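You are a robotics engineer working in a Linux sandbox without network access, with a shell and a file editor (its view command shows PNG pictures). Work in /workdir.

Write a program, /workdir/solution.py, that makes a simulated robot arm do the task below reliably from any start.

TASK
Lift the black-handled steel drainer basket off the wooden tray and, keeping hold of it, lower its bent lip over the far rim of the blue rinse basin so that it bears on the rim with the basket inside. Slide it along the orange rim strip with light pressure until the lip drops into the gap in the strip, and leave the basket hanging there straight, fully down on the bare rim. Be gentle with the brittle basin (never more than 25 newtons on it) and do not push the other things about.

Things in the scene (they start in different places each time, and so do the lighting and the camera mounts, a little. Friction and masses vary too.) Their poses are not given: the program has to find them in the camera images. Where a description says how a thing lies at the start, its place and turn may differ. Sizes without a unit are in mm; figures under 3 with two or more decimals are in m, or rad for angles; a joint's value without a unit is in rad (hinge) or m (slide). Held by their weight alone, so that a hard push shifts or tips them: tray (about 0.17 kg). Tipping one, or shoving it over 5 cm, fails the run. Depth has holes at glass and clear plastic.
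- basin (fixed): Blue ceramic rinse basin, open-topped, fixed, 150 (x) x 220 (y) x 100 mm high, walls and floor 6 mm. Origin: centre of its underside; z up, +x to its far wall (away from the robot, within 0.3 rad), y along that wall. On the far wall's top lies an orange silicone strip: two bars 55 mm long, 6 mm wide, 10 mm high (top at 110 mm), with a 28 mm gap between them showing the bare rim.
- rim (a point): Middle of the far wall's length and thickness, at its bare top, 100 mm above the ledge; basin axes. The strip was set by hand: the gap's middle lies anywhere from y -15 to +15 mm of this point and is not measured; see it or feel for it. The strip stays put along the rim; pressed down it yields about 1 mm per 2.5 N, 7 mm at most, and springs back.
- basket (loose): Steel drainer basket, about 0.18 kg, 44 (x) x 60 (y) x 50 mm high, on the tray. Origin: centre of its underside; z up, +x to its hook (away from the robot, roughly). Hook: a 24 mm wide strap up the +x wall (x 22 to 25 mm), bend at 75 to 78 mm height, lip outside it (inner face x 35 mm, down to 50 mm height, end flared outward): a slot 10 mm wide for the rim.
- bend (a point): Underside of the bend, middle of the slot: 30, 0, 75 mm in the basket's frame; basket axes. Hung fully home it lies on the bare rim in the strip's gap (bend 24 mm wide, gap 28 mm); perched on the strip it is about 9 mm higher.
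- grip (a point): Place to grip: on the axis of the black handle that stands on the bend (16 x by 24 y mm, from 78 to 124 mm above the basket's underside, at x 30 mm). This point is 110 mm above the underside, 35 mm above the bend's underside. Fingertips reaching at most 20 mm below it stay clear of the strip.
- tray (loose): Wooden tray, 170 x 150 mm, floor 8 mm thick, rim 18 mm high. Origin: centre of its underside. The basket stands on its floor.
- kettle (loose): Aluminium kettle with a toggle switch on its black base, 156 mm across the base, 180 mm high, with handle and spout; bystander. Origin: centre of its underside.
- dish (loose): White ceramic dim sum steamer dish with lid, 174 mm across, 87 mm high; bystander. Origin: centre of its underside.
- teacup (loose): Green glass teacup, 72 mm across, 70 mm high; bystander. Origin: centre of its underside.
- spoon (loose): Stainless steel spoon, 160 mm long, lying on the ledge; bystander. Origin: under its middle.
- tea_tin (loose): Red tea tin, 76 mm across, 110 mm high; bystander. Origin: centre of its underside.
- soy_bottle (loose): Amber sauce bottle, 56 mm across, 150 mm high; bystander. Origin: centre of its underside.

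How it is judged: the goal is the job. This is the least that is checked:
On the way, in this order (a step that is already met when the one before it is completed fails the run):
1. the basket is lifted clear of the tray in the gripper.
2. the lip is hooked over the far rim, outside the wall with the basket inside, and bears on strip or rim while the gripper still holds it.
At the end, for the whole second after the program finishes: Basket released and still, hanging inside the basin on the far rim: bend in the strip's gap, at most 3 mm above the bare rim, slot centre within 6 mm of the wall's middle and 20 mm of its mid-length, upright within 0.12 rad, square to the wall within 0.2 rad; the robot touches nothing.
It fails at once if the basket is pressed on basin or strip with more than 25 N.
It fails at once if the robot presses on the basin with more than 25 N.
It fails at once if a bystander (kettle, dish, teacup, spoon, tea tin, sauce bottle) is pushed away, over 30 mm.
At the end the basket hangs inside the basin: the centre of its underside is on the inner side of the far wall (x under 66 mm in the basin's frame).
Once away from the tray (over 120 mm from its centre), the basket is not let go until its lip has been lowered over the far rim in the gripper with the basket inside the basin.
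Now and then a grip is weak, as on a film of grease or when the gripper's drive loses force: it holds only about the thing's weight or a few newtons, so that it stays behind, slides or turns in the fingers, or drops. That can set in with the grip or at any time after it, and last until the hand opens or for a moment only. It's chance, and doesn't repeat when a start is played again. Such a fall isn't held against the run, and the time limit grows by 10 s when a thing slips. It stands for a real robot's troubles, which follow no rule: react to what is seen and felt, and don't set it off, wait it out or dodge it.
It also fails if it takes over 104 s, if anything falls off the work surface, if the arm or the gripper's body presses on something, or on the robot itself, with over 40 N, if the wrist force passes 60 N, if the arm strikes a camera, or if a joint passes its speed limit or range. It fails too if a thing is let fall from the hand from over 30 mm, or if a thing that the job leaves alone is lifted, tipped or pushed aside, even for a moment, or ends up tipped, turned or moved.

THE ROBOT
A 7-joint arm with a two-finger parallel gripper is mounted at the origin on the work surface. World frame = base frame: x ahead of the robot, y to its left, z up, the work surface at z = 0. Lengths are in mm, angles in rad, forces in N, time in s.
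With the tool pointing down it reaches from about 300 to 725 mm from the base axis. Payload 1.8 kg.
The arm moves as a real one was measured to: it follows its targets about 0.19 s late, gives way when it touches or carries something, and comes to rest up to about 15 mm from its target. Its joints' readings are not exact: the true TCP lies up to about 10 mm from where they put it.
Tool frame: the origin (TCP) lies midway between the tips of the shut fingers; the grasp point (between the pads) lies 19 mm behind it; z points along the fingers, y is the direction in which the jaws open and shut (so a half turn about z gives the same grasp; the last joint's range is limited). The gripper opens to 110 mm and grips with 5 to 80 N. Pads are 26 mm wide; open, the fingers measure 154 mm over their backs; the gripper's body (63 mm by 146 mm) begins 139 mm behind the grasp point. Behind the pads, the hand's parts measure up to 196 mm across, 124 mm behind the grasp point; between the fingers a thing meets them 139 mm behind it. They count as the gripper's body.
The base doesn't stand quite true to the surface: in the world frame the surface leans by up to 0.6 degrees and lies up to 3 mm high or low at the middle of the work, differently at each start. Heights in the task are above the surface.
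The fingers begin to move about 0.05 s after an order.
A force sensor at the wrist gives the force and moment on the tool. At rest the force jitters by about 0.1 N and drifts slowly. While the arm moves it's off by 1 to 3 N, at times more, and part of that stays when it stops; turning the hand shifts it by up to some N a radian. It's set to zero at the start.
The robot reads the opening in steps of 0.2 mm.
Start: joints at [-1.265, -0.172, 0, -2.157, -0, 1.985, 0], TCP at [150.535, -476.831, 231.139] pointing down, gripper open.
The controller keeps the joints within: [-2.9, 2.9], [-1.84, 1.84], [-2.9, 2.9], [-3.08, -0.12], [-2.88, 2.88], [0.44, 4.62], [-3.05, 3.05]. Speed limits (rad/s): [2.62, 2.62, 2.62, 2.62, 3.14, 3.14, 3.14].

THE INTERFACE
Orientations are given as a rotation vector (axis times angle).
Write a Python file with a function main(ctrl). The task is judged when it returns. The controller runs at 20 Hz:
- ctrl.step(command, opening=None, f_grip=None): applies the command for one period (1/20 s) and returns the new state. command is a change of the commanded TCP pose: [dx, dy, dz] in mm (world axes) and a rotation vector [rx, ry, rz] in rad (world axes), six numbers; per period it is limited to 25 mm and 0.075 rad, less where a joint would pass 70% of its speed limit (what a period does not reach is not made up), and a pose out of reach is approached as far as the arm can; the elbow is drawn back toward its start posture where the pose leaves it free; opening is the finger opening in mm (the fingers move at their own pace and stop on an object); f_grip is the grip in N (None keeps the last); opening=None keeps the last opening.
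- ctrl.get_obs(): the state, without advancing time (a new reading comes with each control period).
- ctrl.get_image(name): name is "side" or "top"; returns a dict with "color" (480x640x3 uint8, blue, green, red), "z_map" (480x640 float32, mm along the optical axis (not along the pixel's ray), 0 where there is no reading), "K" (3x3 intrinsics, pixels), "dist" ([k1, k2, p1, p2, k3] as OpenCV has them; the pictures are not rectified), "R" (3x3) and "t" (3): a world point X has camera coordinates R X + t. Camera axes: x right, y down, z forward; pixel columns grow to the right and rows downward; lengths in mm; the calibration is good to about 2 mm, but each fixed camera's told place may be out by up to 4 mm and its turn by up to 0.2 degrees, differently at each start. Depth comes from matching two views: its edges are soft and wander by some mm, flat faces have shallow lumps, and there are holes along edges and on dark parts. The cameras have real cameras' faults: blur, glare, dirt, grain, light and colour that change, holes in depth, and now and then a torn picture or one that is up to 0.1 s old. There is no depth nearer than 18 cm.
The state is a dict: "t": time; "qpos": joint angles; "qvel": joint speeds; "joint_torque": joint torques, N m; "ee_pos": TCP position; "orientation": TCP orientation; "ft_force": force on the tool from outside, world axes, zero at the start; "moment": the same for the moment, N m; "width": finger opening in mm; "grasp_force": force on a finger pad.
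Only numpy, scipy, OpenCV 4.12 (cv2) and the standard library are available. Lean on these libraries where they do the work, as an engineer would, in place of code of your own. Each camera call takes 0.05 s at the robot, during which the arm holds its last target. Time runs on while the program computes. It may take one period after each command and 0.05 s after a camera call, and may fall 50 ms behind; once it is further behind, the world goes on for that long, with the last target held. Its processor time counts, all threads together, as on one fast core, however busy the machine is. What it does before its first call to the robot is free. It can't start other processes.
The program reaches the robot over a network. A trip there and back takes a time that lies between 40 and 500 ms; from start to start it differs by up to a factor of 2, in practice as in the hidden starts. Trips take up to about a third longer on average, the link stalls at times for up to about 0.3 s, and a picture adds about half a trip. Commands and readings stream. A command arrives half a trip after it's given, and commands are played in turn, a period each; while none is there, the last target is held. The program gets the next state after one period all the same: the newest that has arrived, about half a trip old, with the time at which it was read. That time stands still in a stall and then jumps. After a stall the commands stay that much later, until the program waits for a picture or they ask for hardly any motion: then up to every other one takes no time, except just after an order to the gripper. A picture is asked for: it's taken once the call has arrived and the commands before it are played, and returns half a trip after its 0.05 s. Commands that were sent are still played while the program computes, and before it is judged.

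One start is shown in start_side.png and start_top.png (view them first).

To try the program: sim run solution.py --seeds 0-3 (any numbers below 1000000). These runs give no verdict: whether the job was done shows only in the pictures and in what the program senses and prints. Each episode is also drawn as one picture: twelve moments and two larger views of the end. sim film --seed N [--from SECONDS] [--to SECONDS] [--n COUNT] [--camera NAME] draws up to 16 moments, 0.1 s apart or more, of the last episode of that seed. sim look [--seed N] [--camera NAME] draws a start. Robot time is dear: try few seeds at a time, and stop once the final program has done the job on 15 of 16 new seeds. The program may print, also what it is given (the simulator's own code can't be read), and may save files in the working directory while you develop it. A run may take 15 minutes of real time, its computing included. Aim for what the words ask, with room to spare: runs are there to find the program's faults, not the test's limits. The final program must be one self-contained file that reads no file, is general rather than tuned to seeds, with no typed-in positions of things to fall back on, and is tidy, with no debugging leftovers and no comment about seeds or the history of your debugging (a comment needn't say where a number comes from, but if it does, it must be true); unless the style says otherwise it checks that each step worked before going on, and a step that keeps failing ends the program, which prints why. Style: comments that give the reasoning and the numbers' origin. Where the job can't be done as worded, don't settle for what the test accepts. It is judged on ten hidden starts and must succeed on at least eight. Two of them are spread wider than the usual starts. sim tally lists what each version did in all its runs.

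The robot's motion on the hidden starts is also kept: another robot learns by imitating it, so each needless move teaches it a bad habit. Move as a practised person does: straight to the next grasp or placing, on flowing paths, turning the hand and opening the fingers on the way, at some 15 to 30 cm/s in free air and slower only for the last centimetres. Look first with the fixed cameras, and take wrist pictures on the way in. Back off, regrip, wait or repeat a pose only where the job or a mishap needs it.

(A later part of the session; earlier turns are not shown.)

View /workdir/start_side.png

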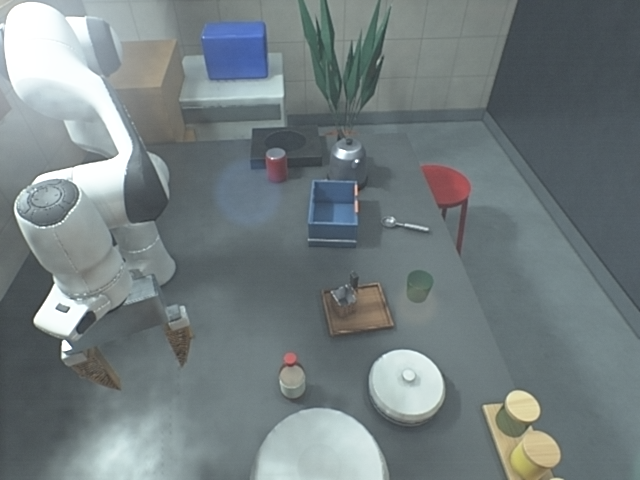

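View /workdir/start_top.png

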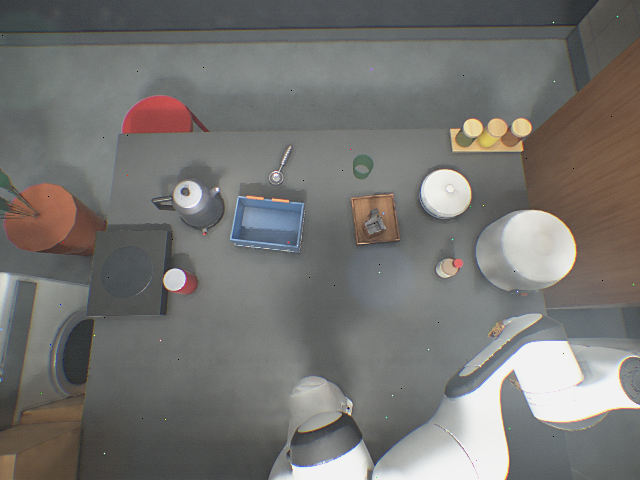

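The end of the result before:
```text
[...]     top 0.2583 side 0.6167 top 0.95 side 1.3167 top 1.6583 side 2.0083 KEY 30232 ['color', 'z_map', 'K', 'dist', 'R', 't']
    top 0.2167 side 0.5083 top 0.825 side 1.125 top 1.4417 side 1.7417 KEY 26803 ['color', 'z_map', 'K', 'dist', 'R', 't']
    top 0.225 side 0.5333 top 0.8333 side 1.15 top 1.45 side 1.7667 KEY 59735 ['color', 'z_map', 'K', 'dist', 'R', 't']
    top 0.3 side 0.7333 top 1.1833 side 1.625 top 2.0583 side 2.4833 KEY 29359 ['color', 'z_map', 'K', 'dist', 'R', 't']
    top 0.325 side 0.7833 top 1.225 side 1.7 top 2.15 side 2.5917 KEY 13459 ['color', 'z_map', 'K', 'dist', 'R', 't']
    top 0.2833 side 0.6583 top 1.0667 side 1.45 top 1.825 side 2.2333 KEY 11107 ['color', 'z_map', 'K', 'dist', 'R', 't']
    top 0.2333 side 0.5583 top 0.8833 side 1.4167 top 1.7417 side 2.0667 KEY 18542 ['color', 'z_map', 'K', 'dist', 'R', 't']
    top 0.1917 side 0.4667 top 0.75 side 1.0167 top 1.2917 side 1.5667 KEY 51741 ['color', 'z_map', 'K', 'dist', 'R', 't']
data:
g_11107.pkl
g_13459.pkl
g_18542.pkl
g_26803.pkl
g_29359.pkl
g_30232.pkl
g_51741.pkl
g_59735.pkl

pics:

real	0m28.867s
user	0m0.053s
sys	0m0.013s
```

```bash
cd /workdir; i=0; for k in $(grep -o 'KEY [0-9]*' grab.log | cut -d' ' -f2); do mv data/g_$k.pkl data/s$i.pkl; i=$((i+1)); done
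cat > v.py <<'E'
import pickle,cv2,numpy as np
D=[pickle.load(open(f'data/s{i}.pkl','rb'))[1] for i in range(8)]
for n,(a,b,c,d) in (('top',(130,310,160,480)),('side',(150,380,240,470))):
    t=[cv2.resize(x[n][0]['color'][a:b,c:d],None,fx=2.2,fy=2.2,interpolation=cv2.INTER_CUBIC) for x in D]
    k=2 if n=='top' else 4
    cv2.imwrite(f'pics/all_{n}.png',np.vstack([np.hstack(t[i:i+k]) for i in range(0,8,k)]))
E
python3 v.py; ls data
```

View /workdir/pics/all_top.png

View /workdir/pics/all_side.png

```text
s0.pkl
s1.pkl
s2.pkl
s3.pkl
s4.pkl
s5.pkl
s6.pkl
s7.pkl
```

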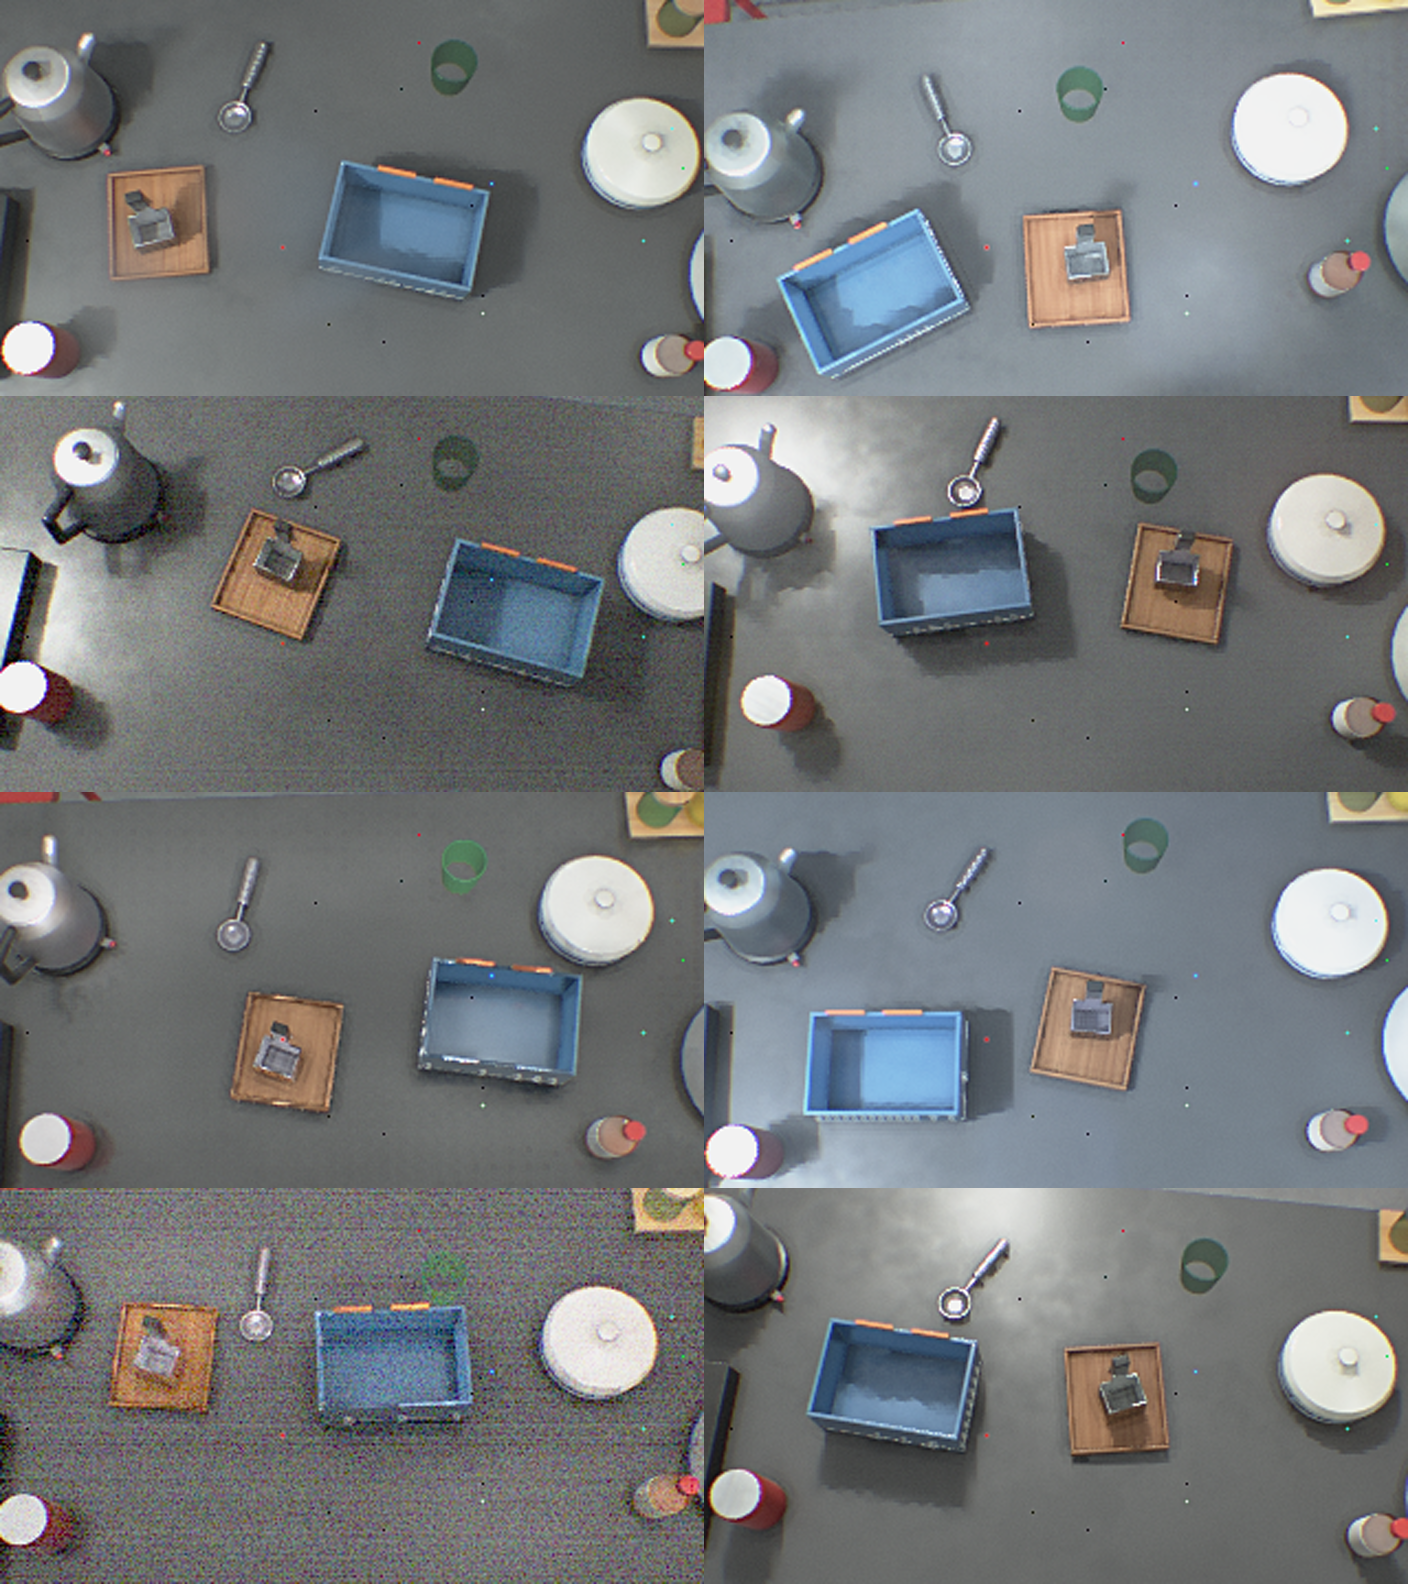

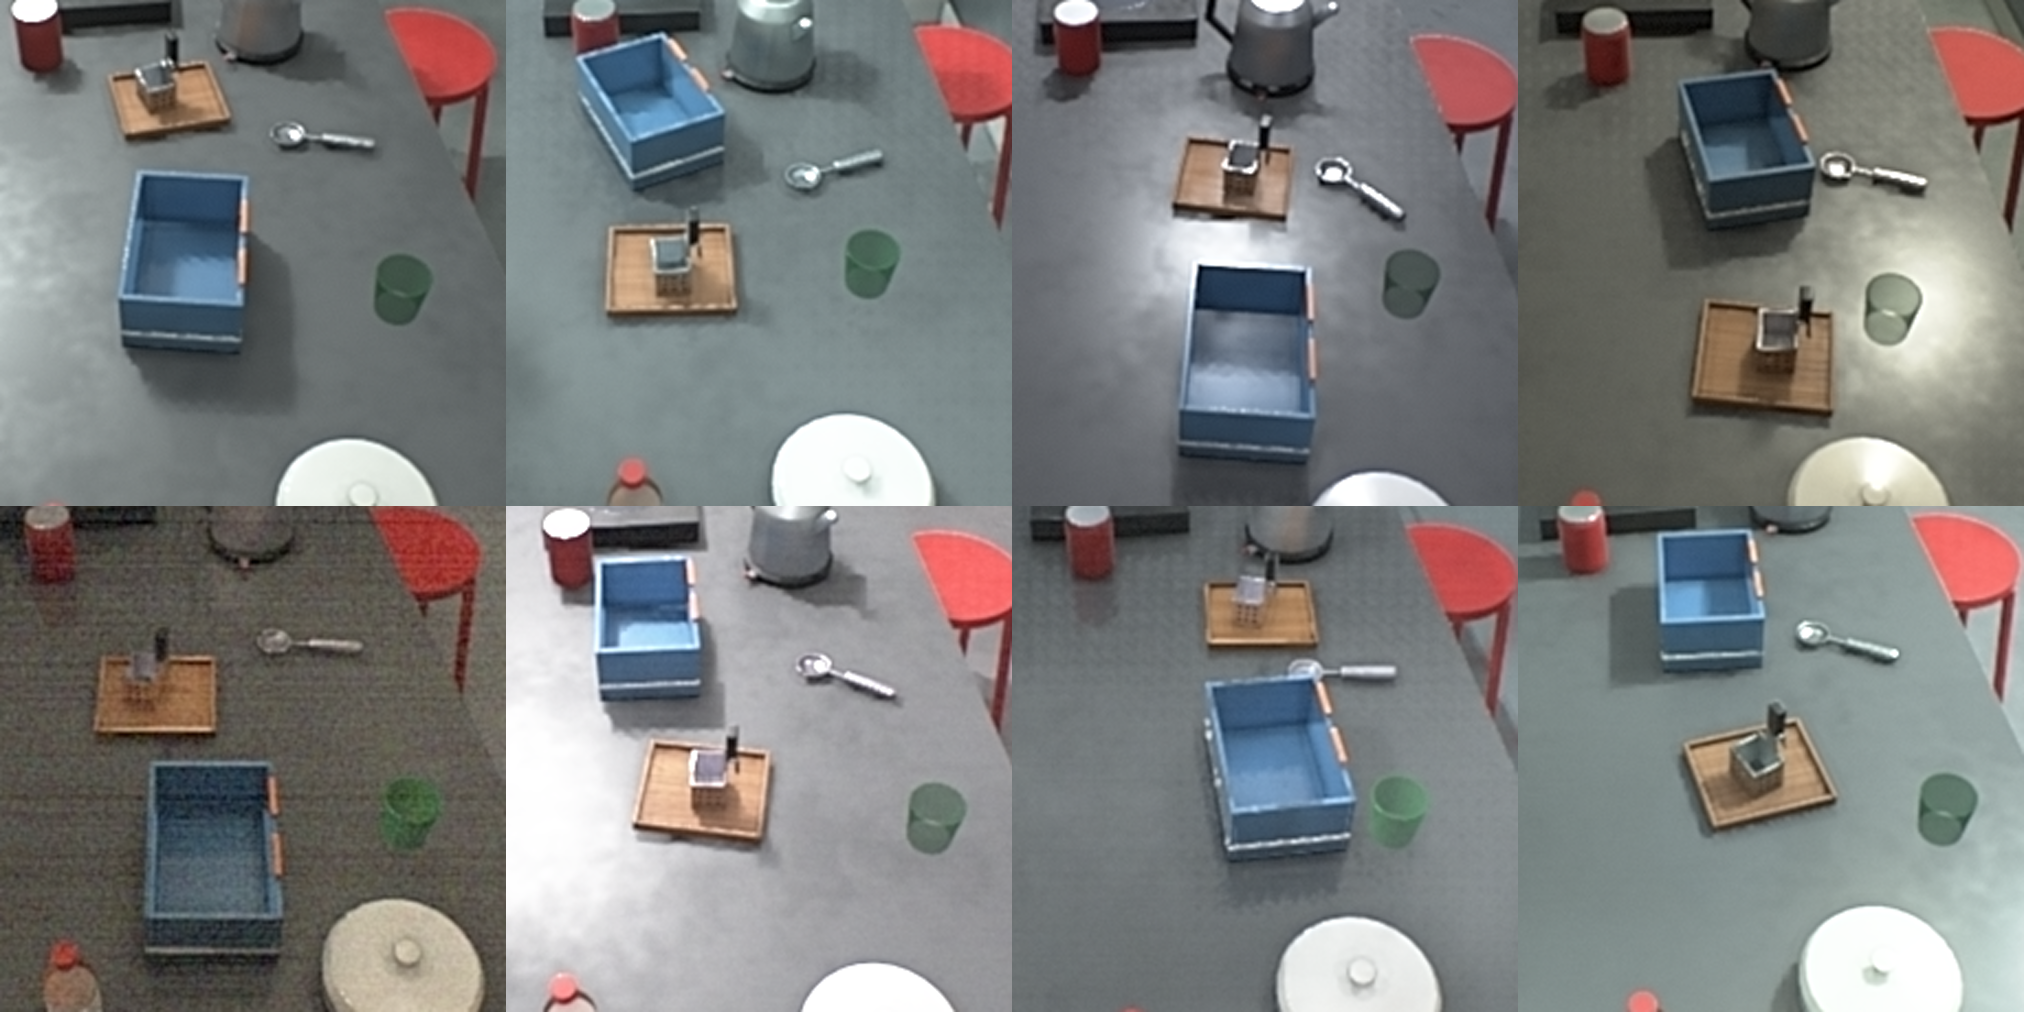

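```bash
cd /workdir; cat > common.py <<'E'
import pickle,cv2,numpy as np
def load(i): return pickle.load(open(f'data/s{i}.pkl','rb'))[1]
def cloud(im):
    u,v=np.meshgrid(np.arange(640.),np.arange(480.))
    n=cv2.undistortPoints(np.dstack([u,v]).reshape(-1,1,2),im['K'],im['dist']).reshape(480,640,2)
    z=im['z_map']; P=np.dstack([n,np.ones((480,640))])*z[...,None]
    W=(P-im['t'])@im['R']; W[z==0]=np.nan; return W
def proj(im,X): return cv2.projectPoints(np.asarray(X,float).reshape(-1,3),cv2.Rodrigues(im['R'])[0],im['t'],im['K'],im['dist'])[0].reshape(-1,2)
E
cat > v.py <<'E'
from common import *
rows=[]
for i in range(8):
    D=load(i); im=D['top'][0]; W=cloud(im); c=cv2.GaussianBlur(im['color'],(0,0),1.5).astype(float)
    m=((c[...,2]-c[...,0])/(c.sum(2)+1)>0.1)&(W[...,2]<22)&(W[...,2]>-5)&(abs(W[...,1])<350)&(W[...,0]>350)&(W[...,0]<750)
    ctr=np.median(W[m],0); print(i,ctr,[-D[n][0]['R'].T@D[n][0]['t'] for n in D])
    row=[]
    for n in('top','side'):
        im=D[n][0]; u,v=proj(im,ctr+[0,0,50])[0].astype(int); s=np.s_[v-32:v+32,u-32:u+32]
        row.append(np.mean([x['color'] for x in D[n]],0).astype('uint8')[s])
        for k in (0,1):
            z=cloud(D[n][k])[...,2]; h=cv2.applyColorMap(np.clip(np.nan_to_num(z)*1.9+10,0,255).astype('uint8'),cv2.COLORMAP_TURBO); h[np.isnan(z)]=0
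            row.append(h[s])
    rows.append(cv2.resize(np.hstack(row),None,fx=5,fy=5,interpolation=cv2.INTER_NEAREST))
cv2.imwrite('pics/a.png',np.vstack(rows[:4]));cv2.imwrite('pics/b.png',np.vstack(rows[4:]))
o=[]
for n in('top','side'):
    z=cloud(D[n][0])[...,2]; h=cv2.applyColorMap(np.clip(np.nan_to_num(z)*1.9+30,0,255).astype('uint8'),cv2.COLORMAP_TURBO); h[np.isnan(z)]=0;o.append(h[100:400,170:500])
cv2.imwrite('pics/c.png',cv2.resize(np.hstack(o),None,fx=3,fy=3,interpolation=0))
E
python3 v.py
```

View /workdir/pics/a.png

View /workdir/pics/b.png

View /workdir/pics/c.png

```text
0 [539.50911576 260.9990972   14.21680889] [array([ 244.39893564,  -26.54035752, 1223.40402997]), array([ 420.5135881 , -889.10792896,  984.84556222])]
1 [456.09546629 -31.94390545   4.53445556] [array([2.55996635e+02, 8.49684901e-01, 1.20618496e+03]), array([ 444.90453817, -885.43178323,  983.47930201])]
2 [569.03109841 140.64488542  11.24703733] [array([ 239.96187332,  -35.85710715, 1202.03390564]), array([ 419.47130238, -883.13990011,  983.6036725 ])]
3 [ 554.16382095 -200.91644557    9.77787869] [array([ 258.97311847,  -34.70464888, 1231.75316041]), array([ 428.11379822, -877.83237643,  973.30220462])]
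4 [504.27755187  64.87632529   8.66004363] [array([ 269.53346908,  -26.52294102, 1233.29177209]), array([ 419.1713581 , -872.06457787,  985.67667269])]
5 [486.58233963 -65.37250815   7.38103934] [array([ 249.05075735,  -30.72064569, 1235.03881845]), array([ 427.99615477, -894.77305307,  991.37340623])]
6 [642.62606546 253.35242886  10.91266696] [array([ 250.08746332,  -17.79886215, 1205.51109274]), array([ 429.62329822, -863.46107147,  973.48984758])]
7 [553.52330376 -71.42895574  11.84704294] [array([ 225.70415595,  -29.3932608 , 1212.18774343]), array([ 408.89381619, -898.58571155,  973.44456929])]
```

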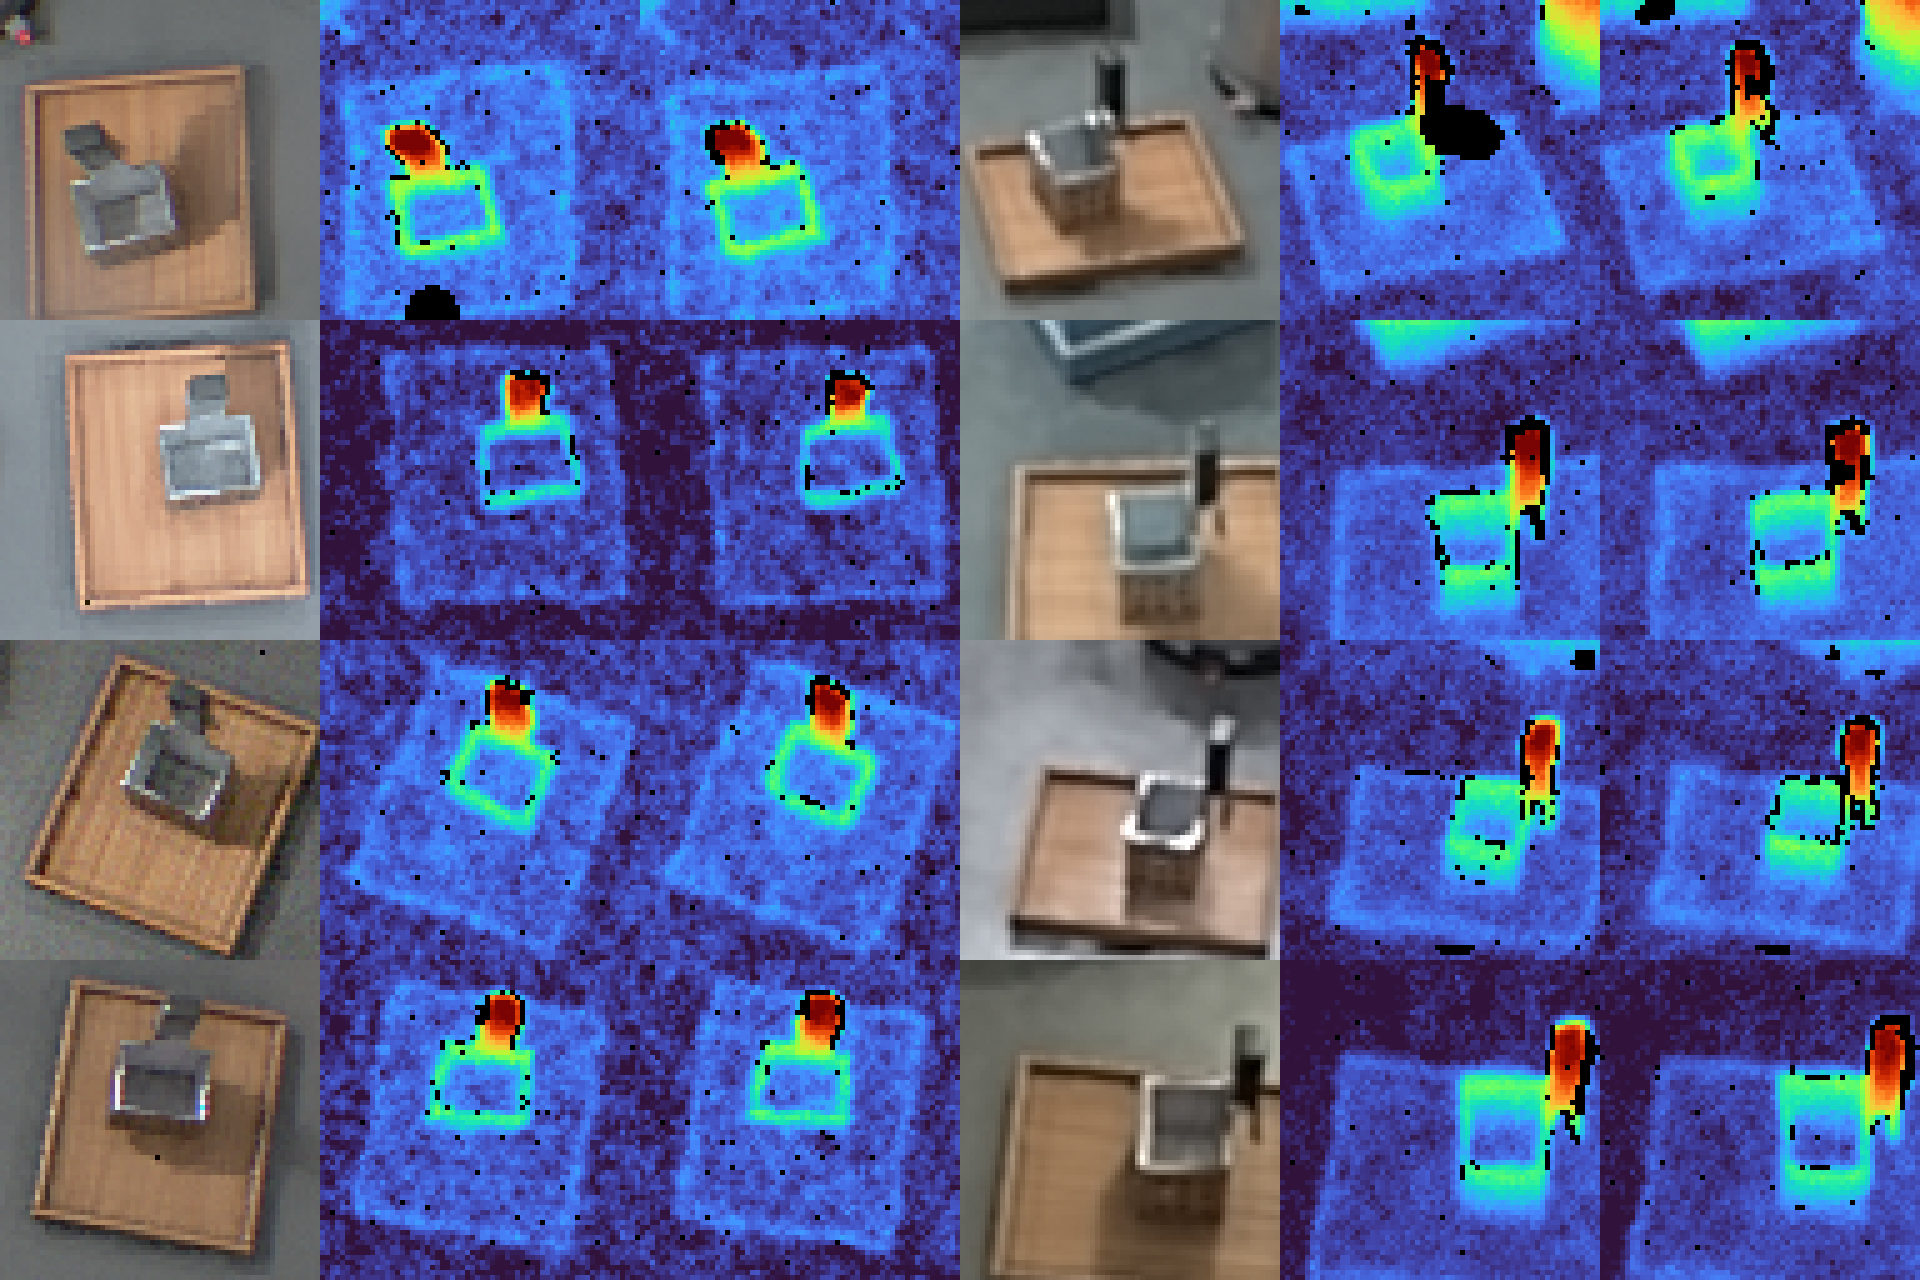

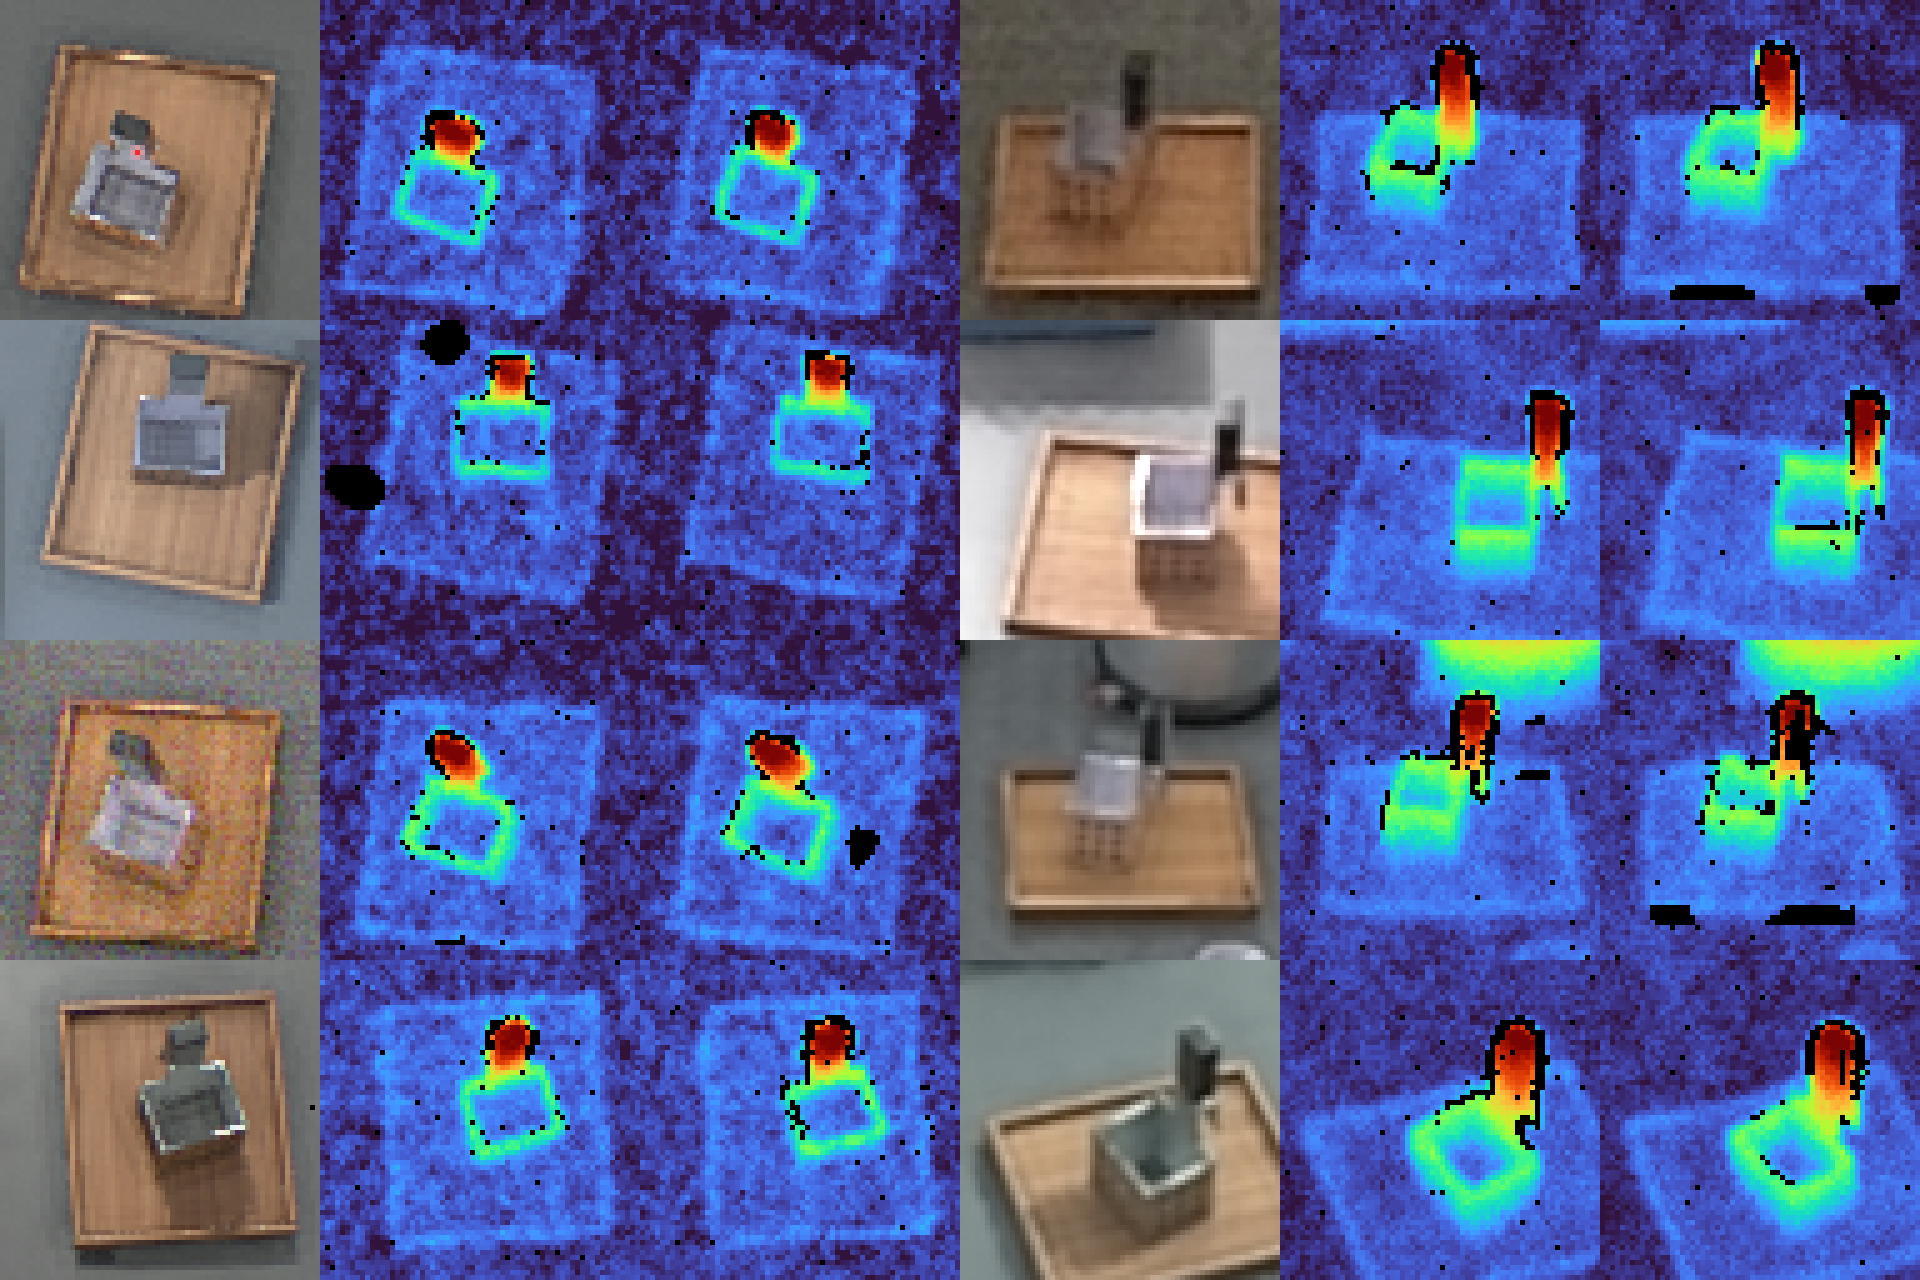

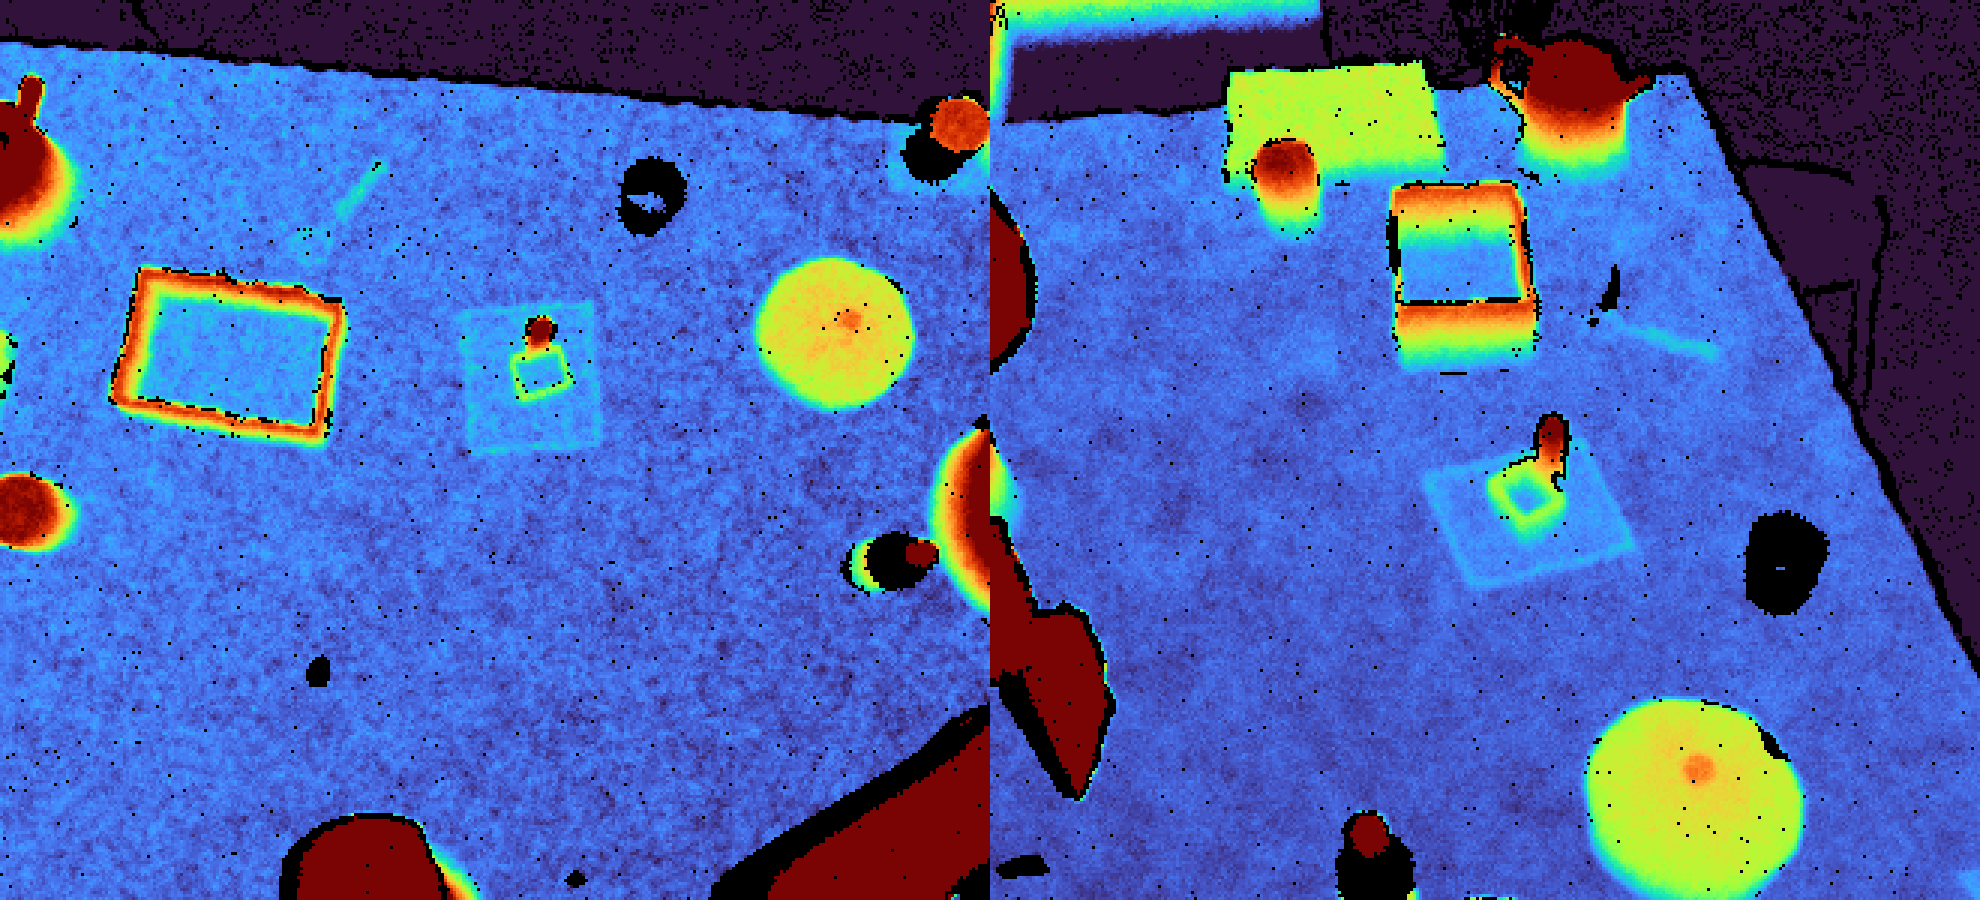

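```bash
cd /workdir; cat > per.py <<'E'
import cv2
import numpy as np
from scipy import ndimage
from scipy.optimize import least_squares
from scipy.spatial.transform import Rotation as Rot
UP=np.array([0,0,1.])
def boxes(*rows):
    r=np.array(rows,float).reshape(-1,3,2); return r.mean(2),(r[...,1]-r[...,0])/2
BASKET=boxes((-22,-20,-30,30,0,50),(20,22,-30,30,0,50),(-22,22,-30,-28,0,50),(-22,22,28,30,0,50),(-22,22,-30,30,0,2),
  (22,25,-12,12,0,78),(35,38,-12,12,50,78),(22,38,-12,12,75,124))
BASIN=boxes((-75,-69,-110,110,0,100),(69,75,-110,110,0,100),(-75,75,-110,-104,0,100),(-75,75,104,110,0,100),(-75,75,-110,110,0,6))
def dist(model,P):
    q=np.abs(P[:,None]-model[0])-model[1]
    return (np.linalg.norm(np.maximum(q,0),axis=2)+np.minimum(q.max(2),0)).min(1)
def yawrot(a): return Rot.from_rotvec([0,0,a])
RAYS={}
class View:
    def __init__(s,im,name,plane=None):
        if name not in RAYS:
            uv=np.mgrid[:480,:640][::-1].reshape(2,-1).T.astype('f4')
            n=cv2.undistortPoints(uv[:,None].copy(),im['K'],im['dist'])[:,0]
            RAYS[name]=np.c_[n,np.ones(len(n))].reshape(480,640,3).astype('f4')
        s.rays=RAYS[name]@im['R'].astype('f4'); s.eye=-im['R'].T@im['t']
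        s.P=s.rays*im['z_map'][...,None]+s.eye.astype('f4')
        x,y,z=np.moveaxis(s.P,2,0)
        s.ok=(im['z_map']>0)&(x>250)&(x<850)&(abs(y)<520)&(z>-30)
        if plane is None:
            Q=s.P[s.ok&(abs(z)<20)][::15].astype(float)
            A=np.c_[Q[:,:2],np.ones(len(Q))]
            plane=least_squares(lambda p:A@p-Q[:,2],[0,0,np.median(Q[:,2])],jac=lambda p:A.copy(),loss='cauchy',f_scale=2.5,x_scale='jac').x
        s.plane=plane; s.h=z-(plane[0]*x+plane[1]*y+plane[2])
        s.color=im['color'].astype('f4')
        b,g,r=cv2.split(cv2.GaussianBlur(s.color,(0,0),1.2)); s.warm=(r-b)/(r+g+b+1); s.green=(g-b)/(r+g+b+1)
    def floor(s,p): return s.plane@[p[0],p[1],1]
def largest(m):
    l,n=ndimage.label(cv2.morphologyEx(m.astype('u1'),cv2.MORPH_CLOSE,np.ones((5,5))))
    return m&(l==1+np.argmax(np.bincount(l.ravel())[1:]))
def basin(v):
    m=largest(v.ok&(v.warm<-0.08)&(v.h>25)&(v.h<115))
    P=v.P[m]; c,(w,h),a=cv2.minAreaRect(P[:,:2].copy()); a=(np.radians(a)+np.pi/4)%(np.pi/2)-np.pi/4
    P=P[::2];z=v.floor(c)
    r=least_squares(lambda p:dist(BASIN,yawrot(-p[2]).apply(P-[p[0],p[1],z])),[*c,a],loss='cauchy',f_scale=3,x_scale=[1,1,.01],max_nfev=25)
    return np.r_[r.x[:2],z],r.x[2],(w,h,np.mean(abs(r.fun)<5))
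def gap(v,o,a):
    Q=v.eye+v.rays*((o[2]+107-v.eye[2])/v.rays[...,2:]); L=(Q-o)@yawrot(a).as_matrix()
    m=(abs(L[...,0]-72)<14)&(abs(L[...,1])<100); L=L[m]; c=v.color[m]
    w=np.clip(c[:,2]-c[:,0]-15,0,50)
    gs=np.arange(-22,22,.25); sc=[(w*np.clip((27.5-abs(abs(L[:,1]-g)-41.5))/3,-1,1)).sum() for g in gs]
    return gs[np.argmax(sc)],(w*L[:,0]).sum()/w.sum(),max(sc)/w.sum(),w.sum()/50
def basket(v):
    m=largest(v.ok&(v.warm>0.07)&(v.h<25))
    rect=cv2.minAreaRect(v.P[m][:,:2].copy()); c,wh,a=rect
    m=v.ok&(v.h>26)&(v.h<145); P=v.P[m];h=v.h[m]
    k=(abs(yawrot(-np.radians(a)).apply(P-[*c,0])[:,:2])<np.array(wh)/2+5).all(1); P=P[k];h=h[k]
    b=np.median(P[h<62],0); z=v.floor(b)+8
    rs=[least_squares(lambda p:dist(BASKET,yawrot(-p[2]).apply(P-[p[0],p[1],z])),[*b[:2],a0],loss='cauchy',f_scale=3,x_scale=[1,1,.03],max_nfev=25) for a0 in(-.4,.4)]
    r=min(rs,key=lambda r:r.cost)
    return np.r_[r.x[:2],z],r.x[2],(*wh,len(P),np.mean(abs(r.fun)<5))
E
cat > v.py <<'E'
from common import *
from per import *
import time
np.set_printoptions(precision=2,suppress=True,linewidth=200)
for i in range(8):
    D=load(i); print(i)
    for n in D:
        for im in D[n]:
            t=time.process_time();v=View(im,n); o,a,q=basin(v); g=gap(v,o,a); b,c,q2=basket(v)
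            print(n[:3],v.plane[:2]*1000,o,'%.3f'%a,np.array(q),'gap',np.array(g),(o+yawrot(a).apply([g[1],g[0],0]))[:2],'| h',b+yawrot(c).apply([30,0,0]),'%.2f'%c,np.array(q2),'%.2f'%(time.process_time()-t))
E
OMP_NUM_THREADS=1 python3 v.py
```

```text
0
top [-2.18  6.05] [514.77 -87.64   4.35] -0.182 [232.58 158.03   0.95] gap [-15.5   72.28   0.92 107.48] [ 583.06 -115.93] | h [538.61 295.    14.65] 0.25 [178.69 156.05 306.     0.86] 0.21
top [-1.59  5.08] [510.59 -86.89   4.15] -0.200 [233.34 172.67   0.91] gap [-14.    76.86   0.92 107.42] [ 583.15 -115.86] | h [539.08 296.02  14.08] 0.28 [180.74 154.95 310.     0.88] 0.11
top [-1.57  5.81] [510.3  -87.18   4.23] -0.191 [233.77 164.26   0.91] gap [-14.25  76.94   0.92 107.42] [ 583.13 -115.81] | h [538.81 294.99  14.44] 0.24 [180.33 154.73 317.     0.84] 0.11
sid [-3.35  7.48] [513.59 -94.26   0.95] -0.192 [271.69 160.09   0.93] gap [-9.5  73.17  1.   39.44] [ 583.6  -117.57] | h [537.19 293.56  11.64] 0.30 [178.29 169.93 308.     0.77] 0.17
sid [-3.37  8.01] [514.11 -89.52   1.06] -0.186 [277.46 158.89   0.94] gap [-15.    73.47   1.    39.4 ] [ 583.54 -117.87] | h [535.09 294.55  11.93] 0.32 [179.01 163.72 340.     0.77] 0.12
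sid [-4.51  7.78] [513.39 -90.24   1.1 ] -0.202 [291.38 157.64   0.93] gap [-13.    74.32   1.    40.16] [ 583.59 -117.89] | h [537.09 291.52  11.85] 0.26 [178.64 163.33 355.     0.75] 0.13
1
top [-9.08  3.29] [454.06 243.09  -2.55] 0.333 [177.87 230.31   0.92] gap [ 13.25  75.2    0.91 111.38] [520.78 280.21] | h [502.63 -60.66   4.21] 0.07 [152.7  174.69 219.     0.86] 0.12
top [-7.92  3.25] [456.75 245.58  -2.71] 0.372 [177.37 240.69   0.93] gap [  9.25  72.26   0.91 111.34] [520.72 280.43] | h [502.13 -60.12   4.1 ] 0.10 [152.22 174.05 212.     0.9 ] 0.11
top [-8.17  3.11] [456.75 246.55  -2.68] 0.371 [177.83 239.13   0.95] gap [  8.25  71.88   0.91 111.32] [520.74 280.31] | h [501.91 -61.16   4.21] 0.06 [152.61 174.75 230.     0.9 ] 0.12
sid [-10.76   0.74] [456.89 233.25   1.5 ] 0.370 [198.83 324.41   0.92] gap [12.75 76.66  1.   20.72] [523.74 272.88] | h [503.7  -68.25   9.05] 0.12 [167.76 171.55 370.     0.84] 0.14
sid [-10.7    0.38] [456.98 233.97   1.23] 0.362 [199.36 313.57   0.92] gap [13.25 76.3   1.   20.98] [523.64 273.39] | h [502.78 -69.24   8.97] 0.05 [161.84 171.15 373.     0.82] 0.13
sid [-10.52   0.83] [456.42 234.41   1.53] 0.372 [184.56 327.49   0.92] gap [ 9.75 76.71  1.   20.56] [524.34 271.36] | h [502.48 -68.41   9.02] 0.09 [163.05 171.53 372.     0.81] 0.14
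2
top [2.78 7.3 ] [ 554.24 -217.76    0.26] -0.116 [231.56 168.75   0.92] gap [  3.    76.48   0.9  101.22] [ 630.55 -223.63] | h [625.06 129.27  11.  ] -0.26 [166.48 194.98 269.     0.88] 0.12
top [3.44 6.97] [ 553.97 -218.13    0.51] -0.111 [231.63 179.76   0.92] gap [  3.    76.57   0.92 100.48] [ 630.4  -223.62] | h [623.6  129.37  11.13] -0.28 [164.35 196.43 271.     0.87] 0.10
top [2.21 7.19] [ 558.17 -217.52    0.25] -0.139 [227.56 181.07   0.96] gap [  3.5   72.49   0.91 102.64] [ 630.44 -224.08] | h [623.36 128.43  10.91] -0.29 [164.34 193.82 274.     0.87] 0.07
sid [6.25 7.29] [ 562.58 -216.53   -2.14] -0.134 [225.51 160.85   0.97] gap [-1.   73.74  1.    7.6 ] [ 635.53 -227.35] | h [629.43 132.77   8.72] -0.21 [167.16 166.71 343.     0.78] 0.09
sid [5.63 7.6 ] [ 562.05 -216.04   -2.13] -0.122 [226.96 161.32   0.97] gap [-2.25 74.23  1.   10.  ] [ 635.45 -227.34] | h [627.34 132.47   8.77] -0.26 [164.17 166.6  306.     0.84] 0.09
sid [6.26 7.34] [ 561.89 -216.15   -2.15] -0.124 [225.66 161.04   0.97] gap [-2.   74.43  1.    9.12] [ 635.5  -227.31] | h [627.23 132.28   8.71] -0.25 [161.69 167.69 339.     0.81] 0.10
3
top [8.49 0.82] [574.54 140.8    0.82] 0.151 [122.05 231.58   0.9 ] gap [ 2.5  72.02  0.94 94.9 ] [645.37 154.08] | h [ 613.37 -203.57    8.93] -0.11 [159.4  178.87 263.     0.87] 0.08
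top [9.24 0.25] [574.   141.38   1.01] 0.154 [161.05 225.7    0.94] gap [ 1.5  72.39  0.94 94.64] [645.31 153.97] | h [ 613.74 -201.86    9.09] -0.08 [158.19 179.83 264.     0.89] 0.07
top [9.25 0.3 ] [568.35 140.17   1.04] 0.136 [171.66 234.19   0.9 ] gap [ 3.25 78.18  0.94 95.02] [645.36 154.  ] | h [ 613.71 -205.05    9.03] -0.10 [157.9  179.84 255.     0.91] 0.10
sid [10.79  1.63] [576.52 139.87  -2.87] 0.161 [148.8  269.67   0.94] gap [ 6.   75.29  0.93 54.1 ] [649.88 157.82] | h [ 617.87 -198.92    4.77] -0.05 [172.79 180.32 475.     0.83] 0.10
sid [10.37  0.65] [574.16 139.81  -3.16] 0.151 [148.89 246.63   0.93] gap [ 6.5  77.09  0.92 57.28] [649.39 157.85] | h [ 617.51 -198.44    4.79] -0.07 [177.82 179.29 470.     0.86] 0.08
sid [10.22  0.54] [573.7  141.54  -3.39] 0.142 [146.68 230.63   0.95] gap [ 5.75 77.24  0.93 56.86] [649.35 158.15] | h [ 617.7  -199.28    4.6 ] -0.10 [174.56 178.18 469.     0.83] 0.07
4
top [-5.72 -1.47] [ 527.37 -241.06   -0.03] -0.115 [227.82 163.97   0.91] gap [ 3.75 76.68  0.92 85.62] [ 603.97 -246.1 ] | h [514.5   79.68   7.74] -0.39 [158.44 177.14 213.     0.92] 0.09
top [-6.27 -1.37] [ 528.07 -242.38    0.29] -0.117 [225.49 159.27   0.96] gap [ 5.25 75.69  0.92 85.2 ] [ 603.85 -245.97] | h [515.68  81.13   8.08] -0.35 [158.23 180.2  217.     0.92] 0.08
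top [-5.95 -0.63] [ 524.76 -242.46   -0.16] -0.139 [227.9  161.28   0.89] gap [ 7.5  79.04  0.92 87.16] [ 604.08 -245.96] | h [514.63  79.97   7.88] -0.37 [158.51 179.3  218.     0.91] 0.07
sid [-7.88 -0.87] [ 498.75 -206.9     1.44] 1.430 [210.79 109.32   0.89] gap [21.75 81.97 -0.92  0.08] [ 488.7  -122.69] | h [513.89  79.72   9.36] -0.33 [221.21 201.3  366.     0.83] 0.07
sid [-7.91 -1.87] [599.95 -74.24   1.15] -4.819 [145.64  48.18   0.96] gap [ 20.    72.17   0.57 161.52] [587.77  -0.35] | h [514.56  78.66   9.13] -0.32 [221.23 237.1  402.     0.82] 0.08
sid [-7.42 -0.9 ] [ 536.37 -244.78    1.21] -0.165 [224.35 132.15   0.98] gap [ 10.    70.62   0.92 122.82] [ 607.67 -246.48] | h [513.76  78.16   9.2 ] -0.36 [212.51 201.   399.     0.78] 0.08
5
top [-0.36  9.37] [452.34 227.53   1.81] -0.047 [243.55 169.12   0.93] gap [15.25 71.36  0.93 69.22] [524.34 239.44] | h [548.1  -79.18   6.83] -0.06 [149.4  169.96 212.     0.87] 0.08
top [-1.34  9.74] [451.1  227.33   1.86] -0.026 [247.51 171.2    0.92] gap [14.   72.87  0.93 69.3 ] [524.31 239.41] | h [547.87 -81.26   6.71] -0.15 [150.4  169.95 215.     0.88] 0.07
top [-1.73  9.72] [451.75 222.58   1.94] -0.035 [243.78 172.88   0.89] gap [19.25 71.93  0.93 69.24] [524.29 239.34] | h [548.31 -80.13   6.78] -0.15 [149.25 170.18 221.     0.88] 0.07
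sid [ 1.36 11.47] [451.4  223.51   6.23] -0.045 [302.28 146.07   0.95] gap [11.   74.05  1.    7.76] [525.87 231.14] | h [546.57 -78.84  10.49] -0.05 [165.19 174.47 402.     0.81] 0.08
sid [ 1.28 11.13] [451.04 223.65   5.93] -0.003 [271.84 146.85   0.93] gap [13.5  75.27  1.    9.46] [526.36 236.9 ] | h [546.58 -78.97  10.55] -0.06 [164.28 173.56 414.     0.81] 0.08
sid [ 1.05 11.2 ] [451.44 223.8    6.01] -0.049 [265.06 155.13   0.94] gap [11.25 73.73  1.    9.76] [525.63 231.42] | h [545.94 -80.41  10.47] -0.08 [167.22 173.88 358.     0.85] 0.08
6
top [-3.86  0.74] [610.17 -81.07   1.59] 0.068 [165.68 236.79   0.92] gap [ 10.75  75.83   0.84 119.48] [685.1  -65.22] | h [660.73 262.8    9.77] -0.31 [167.11 192.91 303.     0.86] 0.10
top [-3.33 -0.14] [612.57 -82.27   1.91] 0.037 [178.35 236.97   0.96] gap [ 14.25  73.58   0.84 122.7 ] [685.57 -65.31] | h [659.88 262.63   9.81] -0.34 [169.41 187.31 307.     0.85] 0.09
top [-4.15  0.15] [612.78 -81.65   1.6 ] 0.027 [232.64 161.83   0.96] gap [ 14.25  73.28   0.82 124.94] [685.65 -65.45] | h [659.88 263.41   9.57] -0.29 [164.75 186.92 309.     0.85] 0.09
sid [-4.02  1.98] [613.56 -83.52   3.71] 0.033 [174.23 300.13   0.93] gap [18.25 74.4   0.99 53.58] [687.33 -62.86] | h [659.54 265.74  12.3 ] -0.29 [170.8  180.61 330.     0.76] 0.08
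sid [-4.05  0.76] [613.05 -83.92   3.62] 0.038 [178.49 297.16   0.91] gap [18.5  74.93  0.99 50.06] [687.23 -62.59] | h [660.43 264.73  11.83] -0.31 [174.41 181.12 300.     0.76] 0.07
sid [-3.94  1.75] [613.45 -79.2    3.63] 0.024 [174.43 299.9    0.92] gap [14.75 74.08  0.99 49.12] [687.16 -62.66] | h [659.41 267.09  12.15] -0.28 [162.33 181.81 329.     0.75] 0.07
7
top [6.83 7.64] [545.53 246.04   5.59] -0.062 [242.91 162.1    0.94] gap [-0.75 72.11  0.92 89.  ] [617.46 240.84] | h [595.42 -80.72  11.17] 0.33 [179.12 155.3  255.     0.86] 0.08
top [7.22 7.25] [541.21 246.73   5.43] -0.075 [246.71 166.87   0.91] gap [ 0.   76.52  0.92 88.54] [617.52 240.98] | h [594.45 -82.06  11.02] 0.34 [177.33 157.09 229.     0.89] 0.07
top [6.58 7.13] [545.4  246.13   5.3 ] -0.066 [248.19 165.9    0.92] gap [-0.5  72.35  0.92 88.74] [617.56 240.83] | h [596.1  -80.32  11.  ] 0.35 [179.79 155.47 253.     0.87] 0.08
sid [5.19 8.76] [542.64 250.15   3.59] -0.053 [349.76 167.17   0.89] gap [-2.75 76.29  1.   12.72] [618.68 243.39] | h [592.79 -72.79   8.25] 0.48 [172.29 157.64 524.     0.87] 0.08
sid [5.32 8.3 ] [543.22 250.23   3.44] -0.044 [347.8  167.45   0.92] gap [-3.25 75.8   1.   13.14] [618.81 243.64] | h [592.26 -73.04   8.33] 0.51 [174.11 162.81 557.     0.85] 0.08
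sid [6.44 8.52] [543.41 248.55   3.5 ] -0.048 [345.62 154.13   0.9 ] gap [-1.5  75.48  1.   13.08] [618.74 243.45] | h [592.84 -71.87   8.37] 0.50 [171.85 162.46 554.     0.85] 0.09
```

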